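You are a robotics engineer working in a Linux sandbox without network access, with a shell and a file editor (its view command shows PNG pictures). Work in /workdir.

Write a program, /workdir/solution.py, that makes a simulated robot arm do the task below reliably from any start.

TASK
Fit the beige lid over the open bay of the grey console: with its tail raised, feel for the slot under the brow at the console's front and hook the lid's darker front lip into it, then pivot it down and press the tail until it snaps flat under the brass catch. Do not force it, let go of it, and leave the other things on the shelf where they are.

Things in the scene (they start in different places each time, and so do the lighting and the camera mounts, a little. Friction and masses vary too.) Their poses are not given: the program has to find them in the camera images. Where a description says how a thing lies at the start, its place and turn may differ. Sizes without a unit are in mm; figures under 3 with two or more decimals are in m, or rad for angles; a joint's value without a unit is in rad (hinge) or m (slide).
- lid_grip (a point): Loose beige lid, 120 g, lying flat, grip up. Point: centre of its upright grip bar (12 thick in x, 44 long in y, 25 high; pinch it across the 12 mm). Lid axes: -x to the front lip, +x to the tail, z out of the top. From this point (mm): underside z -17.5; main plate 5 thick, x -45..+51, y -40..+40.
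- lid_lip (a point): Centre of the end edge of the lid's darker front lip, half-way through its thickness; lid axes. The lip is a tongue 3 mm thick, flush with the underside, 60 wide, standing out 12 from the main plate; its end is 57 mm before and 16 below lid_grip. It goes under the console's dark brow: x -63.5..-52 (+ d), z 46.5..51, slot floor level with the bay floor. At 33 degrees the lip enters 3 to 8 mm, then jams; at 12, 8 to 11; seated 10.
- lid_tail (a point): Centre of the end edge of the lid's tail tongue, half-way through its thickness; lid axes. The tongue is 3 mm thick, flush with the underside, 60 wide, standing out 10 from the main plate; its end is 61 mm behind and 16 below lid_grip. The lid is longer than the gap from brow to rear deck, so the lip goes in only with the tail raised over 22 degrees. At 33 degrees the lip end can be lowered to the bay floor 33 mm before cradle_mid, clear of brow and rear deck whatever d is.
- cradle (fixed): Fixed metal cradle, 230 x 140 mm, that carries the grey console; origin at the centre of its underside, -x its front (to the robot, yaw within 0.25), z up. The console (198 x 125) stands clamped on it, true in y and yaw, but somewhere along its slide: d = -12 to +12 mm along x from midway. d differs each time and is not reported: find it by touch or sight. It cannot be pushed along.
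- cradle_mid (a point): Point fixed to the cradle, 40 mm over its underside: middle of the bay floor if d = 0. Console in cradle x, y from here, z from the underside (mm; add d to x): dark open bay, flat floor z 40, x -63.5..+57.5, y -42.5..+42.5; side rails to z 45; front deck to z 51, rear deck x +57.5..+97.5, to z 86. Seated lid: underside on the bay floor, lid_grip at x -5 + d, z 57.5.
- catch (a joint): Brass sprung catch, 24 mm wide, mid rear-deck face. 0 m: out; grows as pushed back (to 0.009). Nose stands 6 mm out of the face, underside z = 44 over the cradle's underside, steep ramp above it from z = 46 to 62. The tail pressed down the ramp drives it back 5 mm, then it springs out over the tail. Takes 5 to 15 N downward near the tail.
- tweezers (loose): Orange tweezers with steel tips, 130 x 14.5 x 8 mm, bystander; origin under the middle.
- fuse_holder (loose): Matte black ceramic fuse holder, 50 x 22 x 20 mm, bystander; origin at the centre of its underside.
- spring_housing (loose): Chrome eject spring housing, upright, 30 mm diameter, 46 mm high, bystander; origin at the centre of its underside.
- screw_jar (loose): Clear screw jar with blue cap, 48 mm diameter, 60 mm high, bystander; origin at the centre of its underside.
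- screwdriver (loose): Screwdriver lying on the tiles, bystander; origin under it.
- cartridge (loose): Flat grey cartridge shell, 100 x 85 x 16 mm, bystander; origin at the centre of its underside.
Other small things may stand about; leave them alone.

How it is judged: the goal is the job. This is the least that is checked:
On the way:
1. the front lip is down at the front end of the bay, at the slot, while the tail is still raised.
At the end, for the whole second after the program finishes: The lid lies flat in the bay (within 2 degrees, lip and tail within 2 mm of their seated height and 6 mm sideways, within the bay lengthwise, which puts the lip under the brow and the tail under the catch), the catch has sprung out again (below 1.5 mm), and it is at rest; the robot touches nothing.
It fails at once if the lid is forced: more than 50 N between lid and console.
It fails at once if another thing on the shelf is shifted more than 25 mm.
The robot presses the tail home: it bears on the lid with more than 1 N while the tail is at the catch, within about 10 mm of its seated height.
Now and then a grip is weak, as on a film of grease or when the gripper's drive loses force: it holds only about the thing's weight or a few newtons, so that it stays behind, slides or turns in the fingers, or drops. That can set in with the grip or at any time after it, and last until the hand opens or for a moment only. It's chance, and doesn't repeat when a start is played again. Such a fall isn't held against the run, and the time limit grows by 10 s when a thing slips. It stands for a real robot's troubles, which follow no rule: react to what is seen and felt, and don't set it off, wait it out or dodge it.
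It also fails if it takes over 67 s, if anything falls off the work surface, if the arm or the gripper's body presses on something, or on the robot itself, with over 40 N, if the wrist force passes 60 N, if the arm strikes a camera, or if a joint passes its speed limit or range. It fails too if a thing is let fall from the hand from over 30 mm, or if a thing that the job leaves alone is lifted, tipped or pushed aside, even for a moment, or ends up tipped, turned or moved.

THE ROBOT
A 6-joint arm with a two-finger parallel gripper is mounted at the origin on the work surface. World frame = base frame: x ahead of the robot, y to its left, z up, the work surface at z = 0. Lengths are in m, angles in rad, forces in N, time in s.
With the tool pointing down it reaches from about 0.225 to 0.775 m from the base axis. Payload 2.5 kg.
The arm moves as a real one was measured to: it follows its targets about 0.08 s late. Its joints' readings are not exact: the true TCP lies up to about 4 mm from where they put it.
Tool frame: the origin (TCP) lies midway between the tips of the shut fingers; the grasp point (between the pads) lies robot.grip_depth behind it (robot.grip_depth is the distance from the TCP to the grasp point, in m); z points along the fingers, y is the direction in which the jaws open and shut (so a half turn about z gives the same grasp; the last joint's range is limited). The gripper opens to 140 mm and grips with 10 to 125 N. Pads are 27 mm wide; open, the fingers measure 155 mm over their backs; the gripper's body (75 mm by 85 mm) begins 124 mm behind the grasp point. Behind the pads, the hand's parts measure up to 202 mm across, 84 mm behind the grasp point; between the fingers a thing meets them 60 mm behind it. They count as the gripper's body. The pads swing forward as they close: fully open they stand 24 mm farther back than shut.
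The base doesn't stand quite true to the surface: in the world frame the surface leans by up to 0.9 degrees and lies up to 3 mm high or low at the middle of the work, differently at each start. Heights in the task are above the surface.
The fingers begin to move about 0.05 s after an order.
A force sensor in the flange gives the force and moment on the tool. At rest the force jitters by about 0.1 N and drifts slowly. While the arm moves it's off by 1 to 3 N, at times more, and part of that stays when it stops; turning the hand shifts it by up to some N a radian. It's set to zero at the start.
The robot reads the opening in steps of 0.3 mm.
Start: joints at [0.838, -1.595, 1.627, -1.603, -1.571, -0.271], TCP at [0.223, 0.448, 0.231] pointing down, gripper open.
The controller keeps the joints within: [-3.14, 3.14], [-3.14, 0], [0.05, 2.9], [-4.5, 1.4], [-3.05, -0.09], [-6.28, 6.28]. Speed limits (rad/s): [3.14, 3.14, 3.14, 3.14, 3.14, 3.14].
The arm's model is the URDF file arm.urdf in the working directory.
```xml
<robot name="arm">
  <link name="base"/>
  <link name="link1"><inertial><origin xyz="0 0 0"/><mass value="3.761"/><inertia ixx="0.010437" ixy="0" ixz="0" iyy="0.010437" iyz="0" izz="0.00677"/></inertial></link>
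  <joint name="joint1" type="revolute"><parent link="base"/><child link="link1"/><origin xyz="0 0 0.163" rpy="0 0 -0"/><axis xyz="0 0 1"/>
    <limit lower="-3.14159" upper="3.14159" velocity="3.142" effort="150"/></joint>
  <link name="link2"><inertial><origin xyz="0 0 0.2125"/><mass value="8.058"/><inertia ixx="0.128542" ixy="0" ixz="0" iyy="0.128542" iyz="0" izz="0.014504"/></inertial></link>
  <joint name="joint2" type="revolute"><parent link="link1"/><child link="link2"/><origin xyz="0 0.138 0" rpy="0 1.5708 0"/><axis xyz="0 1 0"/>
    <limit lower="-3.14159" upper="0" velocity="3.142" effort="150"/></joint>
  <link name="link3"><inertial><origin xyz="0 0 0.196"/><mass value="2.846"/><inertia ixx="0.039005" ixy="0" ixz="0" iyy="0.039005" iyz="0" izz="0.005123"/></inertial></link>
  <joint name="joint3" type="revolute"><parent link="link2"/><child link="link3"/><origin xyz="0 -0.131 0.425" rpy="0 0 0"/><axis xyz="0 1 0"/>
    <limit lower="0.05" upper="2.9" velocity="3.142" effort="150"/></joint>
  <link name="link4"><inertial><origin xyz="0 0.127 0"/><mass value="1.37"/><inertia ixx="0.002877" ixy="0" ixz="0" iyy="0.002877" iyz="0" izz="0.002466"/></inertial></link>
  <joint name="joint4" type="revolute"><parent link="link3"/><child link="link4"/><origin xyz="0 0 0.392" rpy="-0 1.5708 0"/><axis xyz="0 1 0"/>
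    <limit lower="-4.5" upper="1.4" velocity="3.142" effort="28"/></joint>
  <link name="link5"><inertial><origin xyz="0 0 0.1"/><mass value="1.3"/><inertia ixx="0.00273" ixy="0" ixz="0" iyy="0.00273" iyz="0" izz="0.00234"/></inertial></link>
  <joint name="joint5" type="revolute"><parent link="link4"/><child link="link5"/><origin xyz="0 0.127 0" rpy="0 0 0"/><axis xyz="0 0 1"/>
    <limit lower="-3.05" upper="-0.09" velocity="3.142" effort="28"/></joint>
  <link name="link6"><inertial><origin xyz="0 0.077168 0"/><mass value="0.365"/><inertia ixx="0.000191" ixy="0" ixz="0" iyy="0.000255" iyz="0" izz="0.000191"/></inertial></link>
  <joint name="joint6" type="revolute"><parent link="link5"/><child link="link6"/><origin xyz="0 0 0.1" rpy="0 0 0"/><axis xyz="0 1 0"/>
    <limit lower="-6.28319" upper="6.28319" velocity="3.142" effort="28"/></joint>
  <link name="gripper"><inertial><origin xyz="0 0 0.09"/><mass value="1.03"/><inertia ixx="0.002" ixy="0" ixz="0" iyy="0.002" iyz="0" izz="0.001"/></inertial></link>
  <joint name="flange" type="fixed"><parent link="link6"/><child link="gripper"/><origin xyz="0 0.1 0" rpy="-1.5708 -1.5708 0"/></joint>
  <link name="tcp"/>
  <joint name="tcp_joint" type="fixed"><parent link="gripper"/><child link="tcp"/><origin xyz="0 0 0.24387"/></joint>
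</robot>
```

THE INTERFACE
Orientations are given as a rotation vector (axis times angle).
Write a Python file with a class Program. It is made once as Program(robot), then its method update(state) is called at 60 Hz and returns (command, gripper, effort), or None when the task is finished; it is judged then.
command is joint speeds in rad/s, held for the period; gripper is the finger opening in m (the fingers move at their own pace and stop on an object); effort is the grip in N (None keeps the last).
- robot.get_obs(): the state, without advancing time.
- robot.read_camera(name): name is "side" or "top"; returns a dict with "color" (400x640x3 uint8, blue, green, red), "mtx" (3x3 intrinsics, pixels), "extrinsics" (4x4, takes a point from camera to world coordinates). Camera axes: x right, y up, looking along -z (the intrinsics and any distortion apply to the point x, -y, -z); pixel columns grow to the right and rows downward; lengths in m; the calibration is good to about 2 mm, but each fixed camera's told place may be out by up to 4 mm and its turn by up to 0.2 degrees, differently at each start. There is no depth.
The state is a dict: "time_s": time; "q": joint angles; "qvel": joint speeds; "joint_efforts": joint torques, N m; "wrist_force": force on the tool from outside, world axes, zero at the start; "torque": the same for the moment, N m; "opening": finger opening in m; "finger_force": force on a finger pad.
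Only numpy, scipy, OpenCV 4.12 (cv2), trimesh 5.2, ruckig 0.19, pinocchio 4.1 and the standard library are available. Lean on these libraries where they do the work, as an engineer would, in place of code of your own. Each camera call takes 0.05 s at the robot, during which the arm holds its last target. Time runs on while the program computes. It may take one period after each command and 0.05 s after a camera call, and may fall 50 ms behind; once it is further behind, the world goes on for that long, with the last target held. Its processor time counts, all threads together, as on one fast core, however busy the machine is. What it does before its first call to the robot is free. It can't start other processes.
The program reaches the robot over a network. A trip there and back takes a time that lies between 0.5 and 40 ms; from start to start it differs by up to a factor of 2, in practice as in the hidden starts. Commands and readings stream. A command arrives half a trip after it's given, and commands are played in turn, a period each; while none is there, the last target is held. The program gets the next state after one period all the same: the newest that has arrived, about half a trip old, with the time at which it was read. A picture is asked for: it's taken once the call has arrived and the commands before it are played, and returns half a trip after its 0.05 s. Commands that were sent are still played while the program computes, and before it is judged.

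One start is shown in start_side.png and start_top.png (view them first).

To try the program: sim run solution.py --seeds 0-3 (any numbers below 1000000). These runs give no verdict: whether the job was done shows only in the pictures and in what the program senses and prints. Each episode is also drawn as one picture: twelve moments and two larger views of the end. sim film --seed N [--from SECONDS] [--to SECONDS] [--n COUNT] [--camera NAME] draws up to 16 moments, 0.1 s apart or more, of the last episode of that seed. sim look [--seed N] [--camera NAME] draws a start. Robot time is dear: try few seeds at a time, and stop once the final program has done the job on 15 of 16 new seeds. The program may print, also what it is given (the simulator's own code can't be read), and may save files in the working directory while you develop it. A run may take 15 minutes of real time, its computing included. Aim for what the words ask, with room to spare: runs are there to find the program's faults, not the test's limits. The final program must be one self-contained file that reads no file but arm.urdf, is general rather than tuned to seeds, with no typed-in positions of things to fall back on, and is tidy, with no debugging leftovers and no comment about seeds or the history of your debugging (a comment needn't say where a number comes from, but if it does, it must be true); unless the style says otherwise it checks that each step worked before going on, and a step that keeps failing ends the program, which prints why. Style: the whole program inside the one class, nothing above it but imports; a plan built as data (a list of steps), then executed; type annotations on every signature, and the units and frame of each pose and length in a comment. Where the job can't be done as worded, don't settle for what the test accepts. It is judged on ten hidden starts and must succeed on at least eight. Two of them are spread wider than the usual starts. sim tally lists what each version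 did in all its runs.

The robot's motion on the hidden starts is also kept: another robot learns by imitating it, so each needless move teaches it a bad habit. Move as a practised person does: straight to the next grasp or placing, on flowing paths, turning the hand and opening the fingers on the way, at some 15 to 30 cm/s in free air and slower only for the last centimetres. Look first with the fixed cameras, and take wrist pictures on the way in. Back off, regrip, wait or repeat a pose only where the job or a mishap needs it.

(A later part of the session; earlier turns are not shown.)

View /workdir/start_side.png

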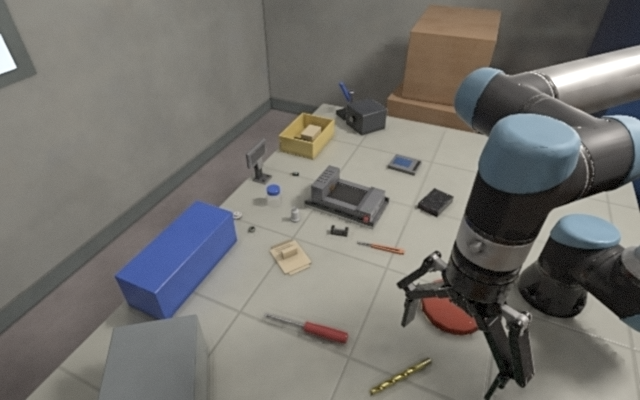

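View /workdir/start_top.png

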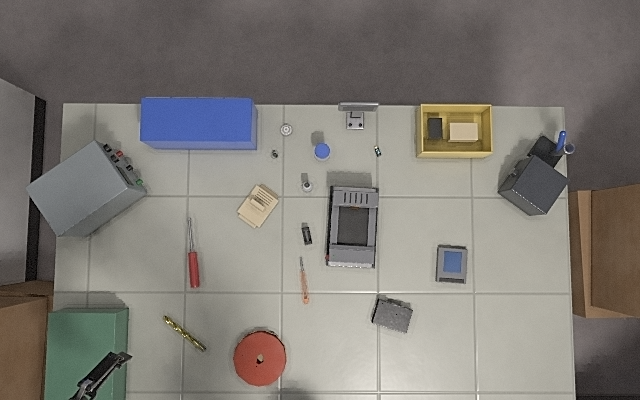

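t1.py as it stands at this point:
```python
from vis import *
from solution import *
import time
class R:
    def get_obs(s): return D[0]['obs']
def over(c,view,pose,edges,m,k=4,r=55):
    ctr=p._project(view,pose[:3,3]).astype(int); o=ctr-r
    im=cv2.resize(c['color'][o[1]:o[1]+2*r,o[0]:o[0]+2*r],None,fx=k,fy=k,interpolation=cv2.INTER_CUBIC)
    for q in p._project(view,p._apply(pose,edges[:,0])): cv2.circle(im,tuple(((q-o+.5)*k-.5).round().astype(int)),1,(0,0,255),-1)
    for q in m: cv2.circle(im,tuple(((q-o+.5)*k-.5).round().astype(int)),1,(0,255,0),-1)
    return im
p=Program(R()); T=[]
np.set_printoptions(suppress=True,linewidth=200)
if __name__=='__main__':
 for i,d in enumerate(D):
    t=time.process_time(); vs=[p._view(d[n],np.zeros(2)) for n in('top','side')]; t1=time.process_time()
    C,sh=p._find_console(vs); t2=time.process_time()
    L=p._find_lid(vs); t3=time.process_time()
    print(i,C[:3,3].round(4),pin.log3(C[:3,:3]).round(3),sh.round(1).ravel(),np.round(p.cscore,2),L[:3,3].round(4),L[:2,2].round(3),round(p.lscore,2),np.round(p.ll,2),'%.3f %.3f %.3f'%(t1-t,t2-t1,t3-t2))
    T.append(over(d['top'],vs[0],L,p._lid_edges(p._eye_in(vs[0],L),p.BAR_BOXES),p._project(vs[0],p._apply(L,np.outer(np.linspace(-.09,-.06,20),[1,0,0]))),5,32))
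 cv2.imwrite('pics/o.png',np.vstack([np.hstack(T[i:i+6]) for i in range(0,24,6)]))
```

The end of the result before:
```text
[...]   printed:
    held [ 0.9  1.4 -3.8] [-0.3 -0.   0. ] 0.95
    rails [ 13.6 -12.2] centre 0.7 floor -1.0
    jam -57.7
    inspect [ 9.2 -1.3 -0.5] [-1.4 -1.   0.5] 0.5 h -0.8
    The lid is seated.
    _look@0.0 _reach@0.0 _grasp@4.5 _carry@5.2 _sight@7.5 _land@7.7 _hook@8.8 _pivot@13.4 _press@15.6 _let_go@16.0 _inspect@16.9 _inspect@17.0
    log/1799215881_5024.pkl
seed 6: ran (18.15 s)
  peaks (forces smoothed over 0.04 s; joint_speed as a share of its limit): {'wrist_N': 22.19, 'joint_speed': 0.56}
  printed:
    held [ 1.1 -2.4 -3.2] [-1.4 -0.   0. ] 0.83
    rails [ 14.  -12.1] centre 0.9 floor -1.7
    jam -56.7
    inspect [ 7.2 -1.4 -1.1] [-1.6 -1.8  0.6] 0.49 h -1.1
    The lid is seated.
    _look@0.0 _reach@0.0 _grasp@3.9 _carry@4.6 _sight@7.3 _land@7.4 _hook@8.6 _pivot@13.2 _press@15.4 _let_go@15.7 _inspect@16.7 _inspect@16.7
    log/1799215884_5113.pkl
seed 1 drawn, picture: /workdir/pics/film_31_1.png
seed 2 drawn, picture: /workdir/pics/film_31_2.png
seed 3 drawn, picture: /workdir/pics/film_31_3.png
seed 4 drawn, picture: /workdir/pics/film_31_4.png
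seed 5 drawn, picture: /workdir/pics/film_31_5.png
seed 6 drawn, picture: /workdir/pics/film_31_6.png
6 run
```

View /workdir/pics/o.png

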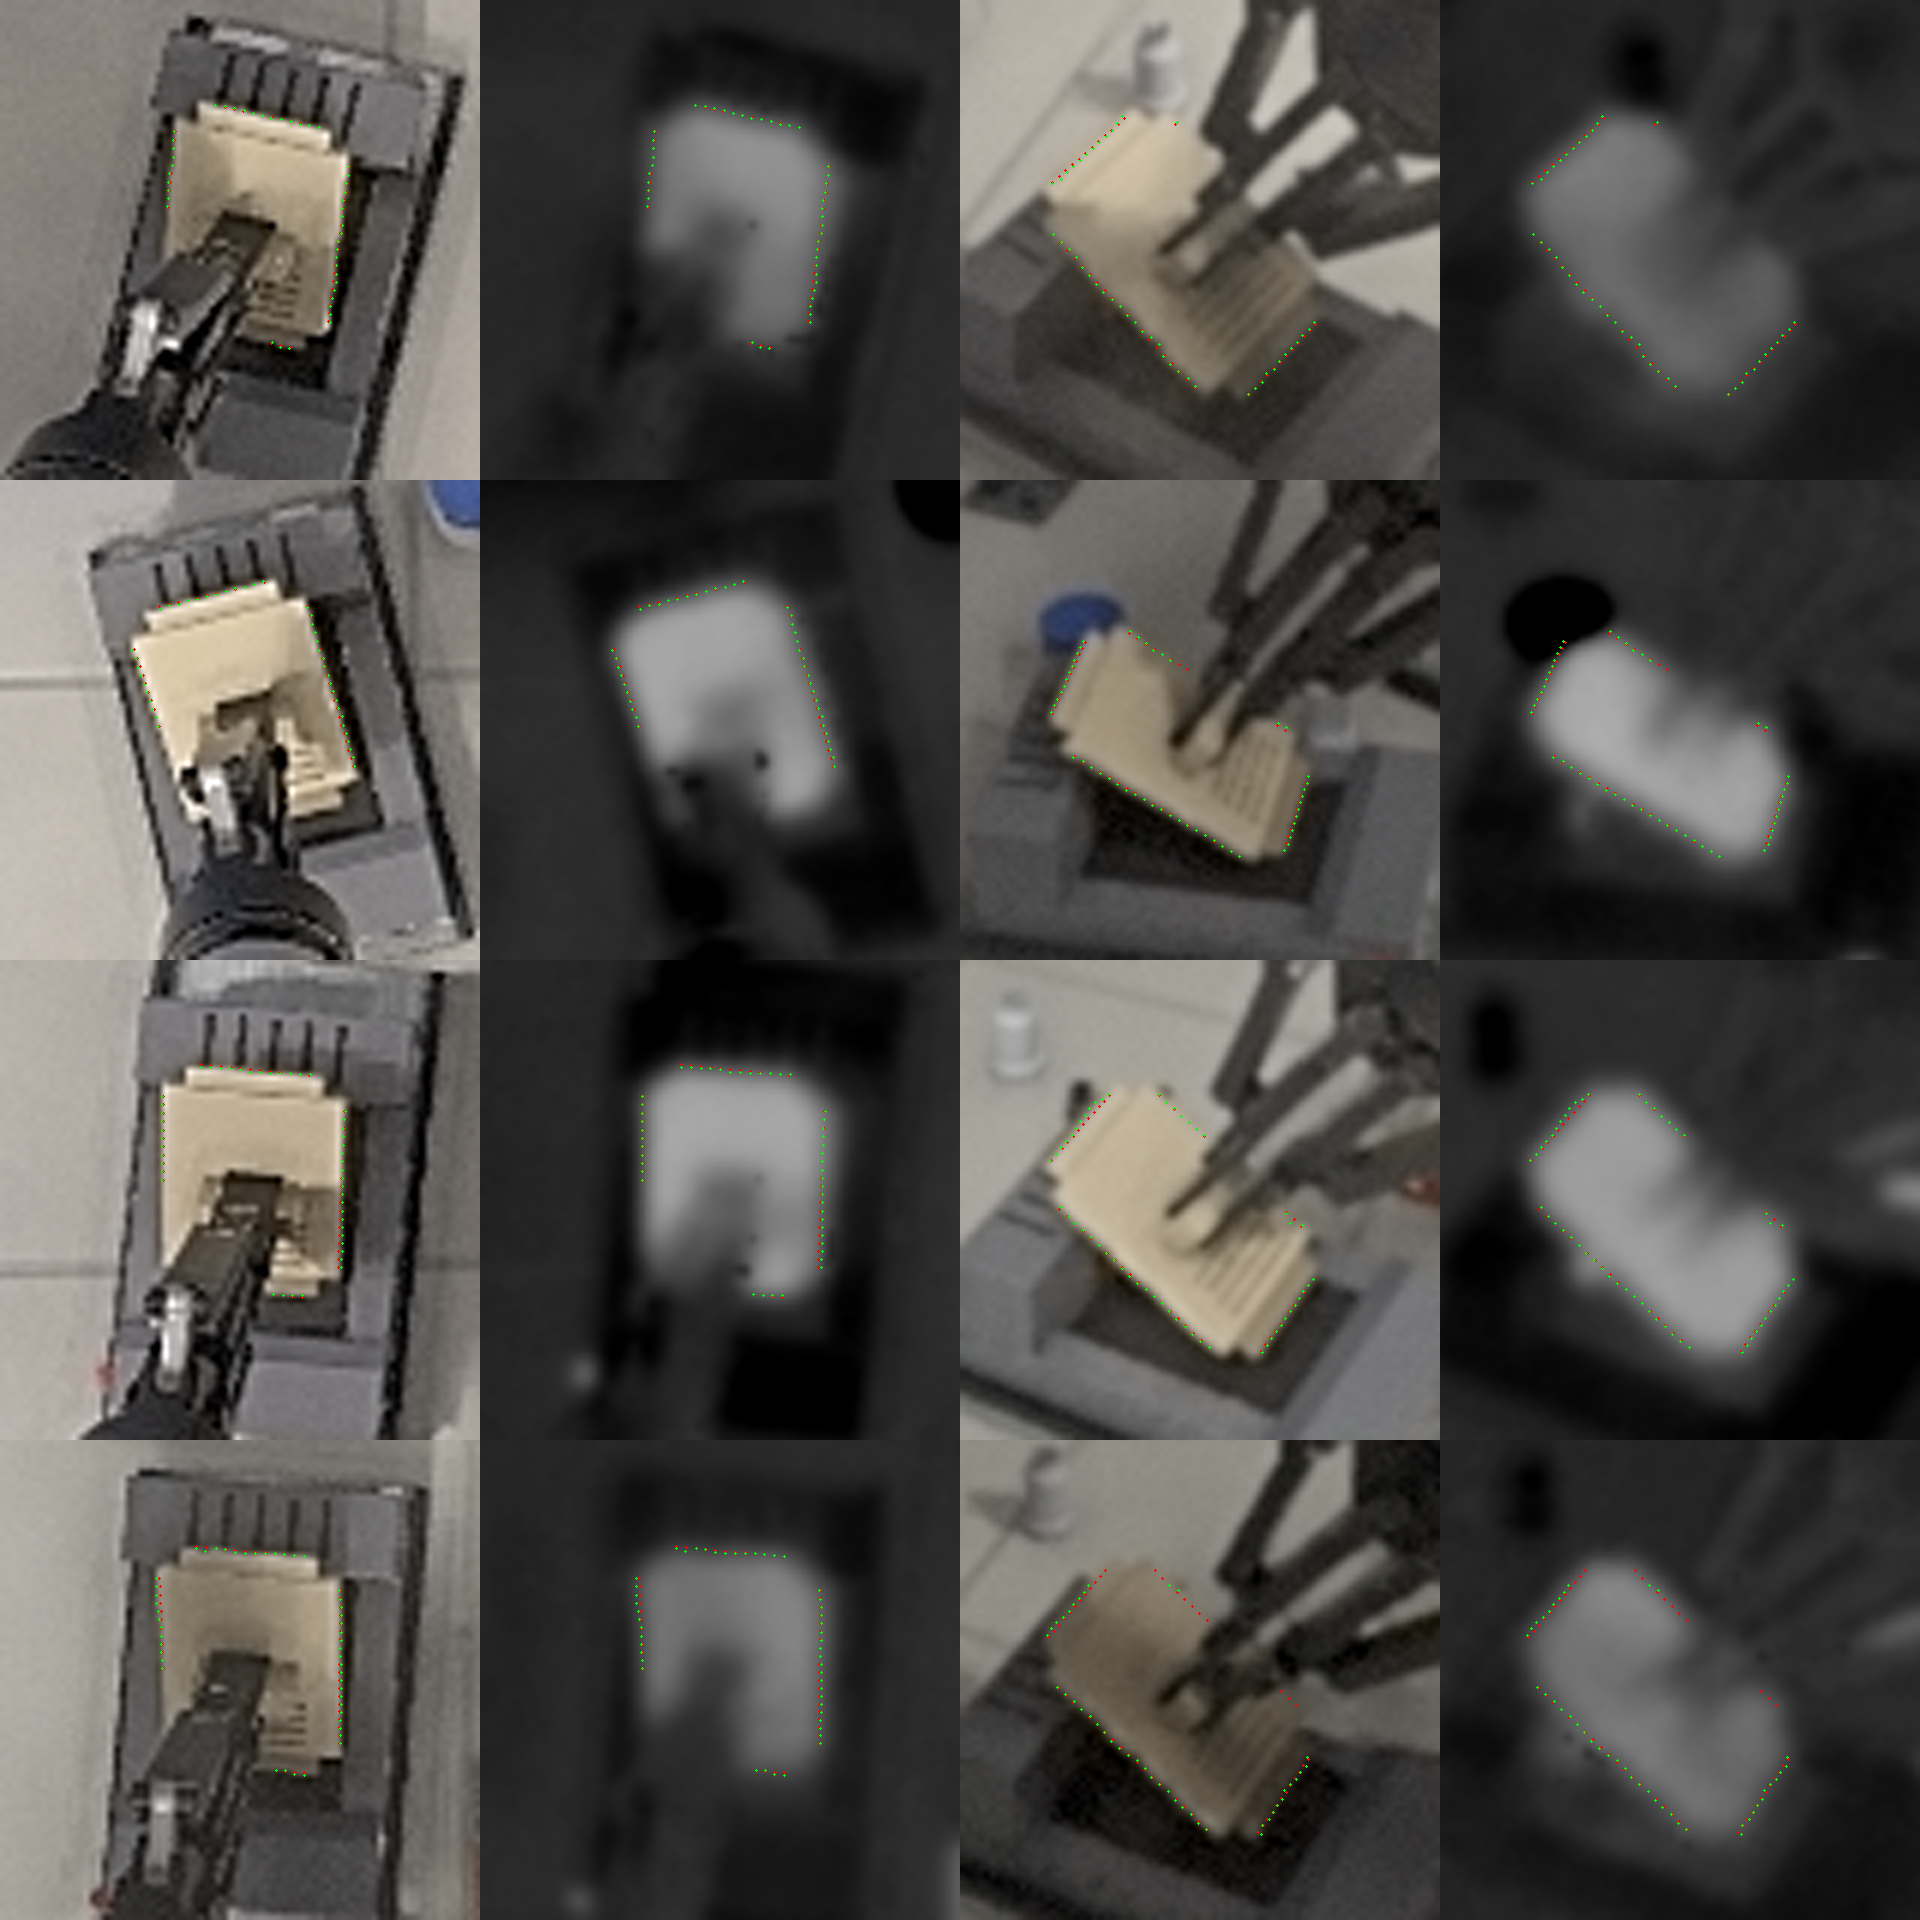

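```bash
cd /workdir; cat > t4.py <<'E'
from t1 import *
GT={'1799215878_4143':(1.0,-1.6),'1799215833_4141':(.8,-2.1),'1799215835_4142':(1.3,-3.1),'1799215838_4145':(.9,-1.9),'1799215881_5024':(.7,-1.0),'1799215884_5113':(.9,-1.7)}
LL={k:pickle.load(open(f'log/{k}.pkl','rb')) for k in GT}
def mk(zn,g):
    def f(eye,boxes):
        edges=[]
        for side,end in((-1,-57-g),(1,61+g)):
            z=zn if side*eye[1]>.04 else -12.5
            edges.append(((-39,side*(40+g),z),(45,side*(40+g),z),(0,-side,0)))
            z=zn if side*eye[0]>.06 else -14.5
            edges.append(((end,-24,z),(end,24,z),(-side,0,0)))
        return p._edge_points(edges,eye,boxes)
    return f
for zn,g in((-15.5,0),(-17.5,0),(-17.5,.4),(-16.5,.6),(-17.5,.8)):
    p._lid_edges=mk(zn,g); out=[]
    for k,L in LL.items():
        sh=[s for s in L['shots'] if s[1]=='_sight'][:2]
        vs=[p._view(s[2],q) for s,q in zip(sh,L['shifts'])]
        pose,sc=p._fit_held_lid(vs,L['expected'])
        d=(pose[:3,3]-L['seen'][:3,3])@L['console'][:3,:3]*1e3
        out.append([GT[k][0]+d[1],GT[k][1]+d[2],np.degrees(pin.log3(L['expected'][:3,:3].T@pose[:3,:3])[0]),sc])
    print(zn,g); print(np.round(out,2).T)
L=LL['1799215878_4143']
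for r in L['rows']:
    if 4.85<r['time_s']<6.1: print('%.2f'%r['time_s'],r['step'],'%.1f %.1f'%(r['opening']*1e3,r['finger_force']),r['wrist_force'].round(1),(p._tcp(r['q'])[2,3]*1e3).round(1))
cv2.imwrite('pics/o.png',np.hstack([s[2]['color'] for s in L['shots'] if s[1]=='_look_below']))
E
python3 t4.py; python3 plot.py _pivot log/1799215833_4141.pkl log/1799215835_4142.pkl log/1799215881_5024.pkl
```

View /workdir/pics/p.png

View /workdir/pics/o.png

```text
-15.5 0
[[ 1.    0.8   1.25  0.88  0.69  0.9 ]
 [-1.52 -2.06 -3.12 -2.02 -1.   -1.57]
 [-1.82 -0.32 -2.13  0.22 -0.27 -1.56]
 [ 0.98  0.76  0.8   0.99  0.95  0.83]]
-17.5 0
[[ 0.7   0.59  1.26  0.7   0.37  0.73]
 [-0.57 -0.87 -1.66 -0.65 -0.1  -0.35]
 [-0.71  0.52 -1.53  0.38  0.85 -0.91]
 [ 0.98  0.77  0.8   0.99  0.95  0.87]]
-17.5 0.4
[[ 0.65  0.33  1.04  0.65  0.22  0.78]
 [-0.53 -0.73 -1.78 -0.32 -0.03  0.05]
 [-0.28  0.68 -1.08  0.43  1.38 -0.73]
 [ 0.97  0.78  0.8   0.96  0.95  0.88]]
-16.5 0.6
[[ 0.81  0.31  0.9   0.76  0.35  0.91]
 [-0.97 -1.23 -2.63 -0.73 -0.45 -0.4 ]
 [-0.72  0.42 -1.08  0.21  1.   -1.02]
 [ 0.97  0.78  0.8   0.93  0.95  0.88]]
-17.5 0.8
[[ 0.62  0.08  0.72  0.63  0.09  0.84]
 [-0.57 -0.44 -2.02  0.06  0.02  0.34]
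 [ 0.14  0.58 -0.53  0.43  1.95 -0.42]
 [ 0.97  0.73  0.79  0.9   0.94  0.84]]
4.87 _grasp 11.9 1.5 [-2.9 -0.9  1.4] 4.1
4.88 _grasp 11.0 19.9 [-2.5 -0.1  1.3] 4.2
4.90 _grasp 10.4 37.1 [-4.  -0.4  4.9] 4.3
4.92 _grasp 9.6 52.6 [-3.  -0.4  1. ] 4.4
4.93 _grasp 9.3 58.6 [-3.4 -0.6  1.6] 4.4
4.95 _grasp 9.3 58.7 [-3.3 -0.7  2.3] 4.4
4.97 _grasp 9.3 58.7 [-3.6 -0.5  2.5] 4.4
4.98 _grasp 9.3 58.7 [-3.7 -1.   2.8] 4.4
5.00 _grasp 9.3 58.7 [-3.5 -0.8  2.7] 4.4
5.02 _grasp 9.3 58.7 [-3.4 -0.5  2.6] 4.4
5.03 _grasp 9.3 58.7 [-3.4 -0.5  2.6] 4.4
5.05 _grasp 9.3 58.7 [-3.4 -0.5  2.7] 4.4
5.07 _grasp 9.3 58.8 [-3.4 -0.9  2.7] 4.4
5.08 _carry 9.3 58.8 [-3.6 -0.2  2.7] 4.4
5.10 _carry 9.3 58.8 [-3.5 -0.2  2.1] 4.4
5.12 _carry 9.3 58.8 [-3.2 -0.5  2.8] 4.4
5.13 _carry 10.7 29.8 [-2.6 -0.4 -0.1] 4.4
5.15 _carry 11.3 17.6 [-2.9 -0.5  0.2] 4.3
5.17 _carry 11.6 10.8 [-2.9 -0.5 -0.1] 4.3
5.18 _put_down 11.6 7.8 [-2.8 -0.4  0.2] 4.3
5.20 _put_down 11.6 6.1 [-2.8 -0.2 -0.4] 4.3
5.22 _put_down 11.6 5.8 [-3.  -0.3 -0.2] 4.4
5.23 _put_down 11.9 5.5 [-3.  -0.1 -0.2] 4.4
5.25 _put_down 11.9 5.3 [-3.2 -0.5 -0.6] 4.4
5.27 _put_down 11.9 5.3 [-3.  -0.1 -0.4] 4.5
5.28 _put_down 11.9 5.2 [-3.  -0.3 -0.7] 4.5
5.30 _put_down 11.9 5.2 [-2.9 -0.7 -0.6] 4.6
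5.32 _put_down 11.9 5.2 [-2.9 -0.5 -0.2] 4.7
5.33 _put_down 11.9 5.2 [-3.2 -0.2 -1. ] 4.9
5.35 _put_down 11.9 5.1 [-3.  -0.8 -1. ] 5.2
5.37 _put_down 11.9 5.1 [-2.9 -0.5 -0.6] 5.6
5.38 _put_down 11.9 5.0 [-3.1 -0.7 -1. ] 6.1
5.40 _put_down 11.9 5.0 [-3. -1. -1.] 6.7
5.42 _put_down 11.9 4.9 [-2.7 -0.8 -1.4] 7.5
5.43 _put_down 11.9 4.8 [-2.8 -1.  -1.3] 8.4
5.45 _put_down 11.9 4.7 [-3.1 -1.  -1.2] 9.4
5.47 _put_down 11.9 4.6 [-3.2 -0.5 -0.9] 10.5
5.48 _put_down 11.9 4.6 [-3.  -0.2 -1.1] 11.6
5.50 _put_down 11.9 4.4 [-3.  -0.8 -0.9] 12.9
5.52 _put_down 11.9 4.3 [-2.8 -0.3 -0.2] 14.2
5.53 _put_down 11.9 4.1 [-2.5 -0.  -0.2] 15.5
5.55 _put_down 11.9 4.0 [-2.6 -0.2 -0.4] 16.9
5.57 _put_down 11.9 3.8 [-2.2  0.3  0.2] 18.2
5.58 _put_down 11.9 3.7 [-3.2 -0.  -0.2] 19.5
5.60 _put_down 11.9 3.6 [-3.7  0.5 -0.5] 20.8
5.62 _put_down 11.9 3.4 [-3.5  0.2 -0.2] 22.0
5.63 _put_down 11.6 3.5 [-2.8  0.2  0.1] 23.1
5.65 _put_down 11.6 4.2 [-3.1 -0.  -0.7] 24.1
5.67 _put_down 11.6 4.6 [-3.2 -0.4  0. ] 25.1
5.68 _put_down 11.6 4.9 [-3.   0.  -0.2] 25.9
5.70 _put_down 11.6 5.0 [-3.1 -0.3 -0.2] 26.6
5.72 _put_down 11.3 5.0 [-3.3 -0.1 -0.4] 27.2
5.73 _put_down 11.3 4.9 [-3.1  0.2  0.1] 27.7
5.75 _put_down 8.1 0.1 [-2.8 -0.3  0.2] 28.1
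5.77 _put_down 2.6 0.0 [-3.4 -0.3  0.5] 28.5
5.78 _put_down 0.9 0.0 [-2.7 -0.6  0.6] 28.7
5.80 _put_down 0.3 0.0 [-2.8 -0.6  0.8] 28.8
5.82 _put_down 0.0 0.0 [-2.9 -0.5  0.4] 28.7
5.83 _put_down 0.0 0.0 [-2.9 -0.6  0.4] 28.5
5.85 _put_down 0.0 0.0 [-3.  -0.5  0.2] 28.3
5.87 _put_down 0.0 2.2 [-3.1 -0.1  3.2] 27.9
5.88 _let_go 0.0 7.3 [-7.4  1.  14.2] 27.7
5.90 _let_go 0.0 7.4 [-6.2  1.1 15.2] 27.7
5.92 _let_go 0.0 8.7 [-7.7  1.1 17.3] 27.6
5.93 _let_go 0.0 8.9 [-7.5  1.3 17.7] 27.6
5.95 _let_go 2.0 8.5 [-5.3 -3.  16. ] 27.6
5.97 _let_go 5.8 6.7 [-4.5 -3.5 13.8] 27.7
5.98 _let_go 9.9 5.1 [-3.2 -4.9 10.5] 27.7
6.00 _let_go 13.9 6.2 [-3.7 -5.6 12.2] 27.7
6.02 _let_go 18.3 5.9 [-2.7 -4.4 11.8] 27.6
6.03 _let_go 22.3 5.2 [-3.  -4.7 10.9] 27.6
6.05 _let_go 26.4 4.3 [-2.7 -3.8  9.1] 27.5
6.07 _let_go 30.7 3.5 [-2.7 -3.4  7.2] 27.4
6.08 _let_go 34.8 2.4 [-2.5 -3.1  5.5] 27.3
```

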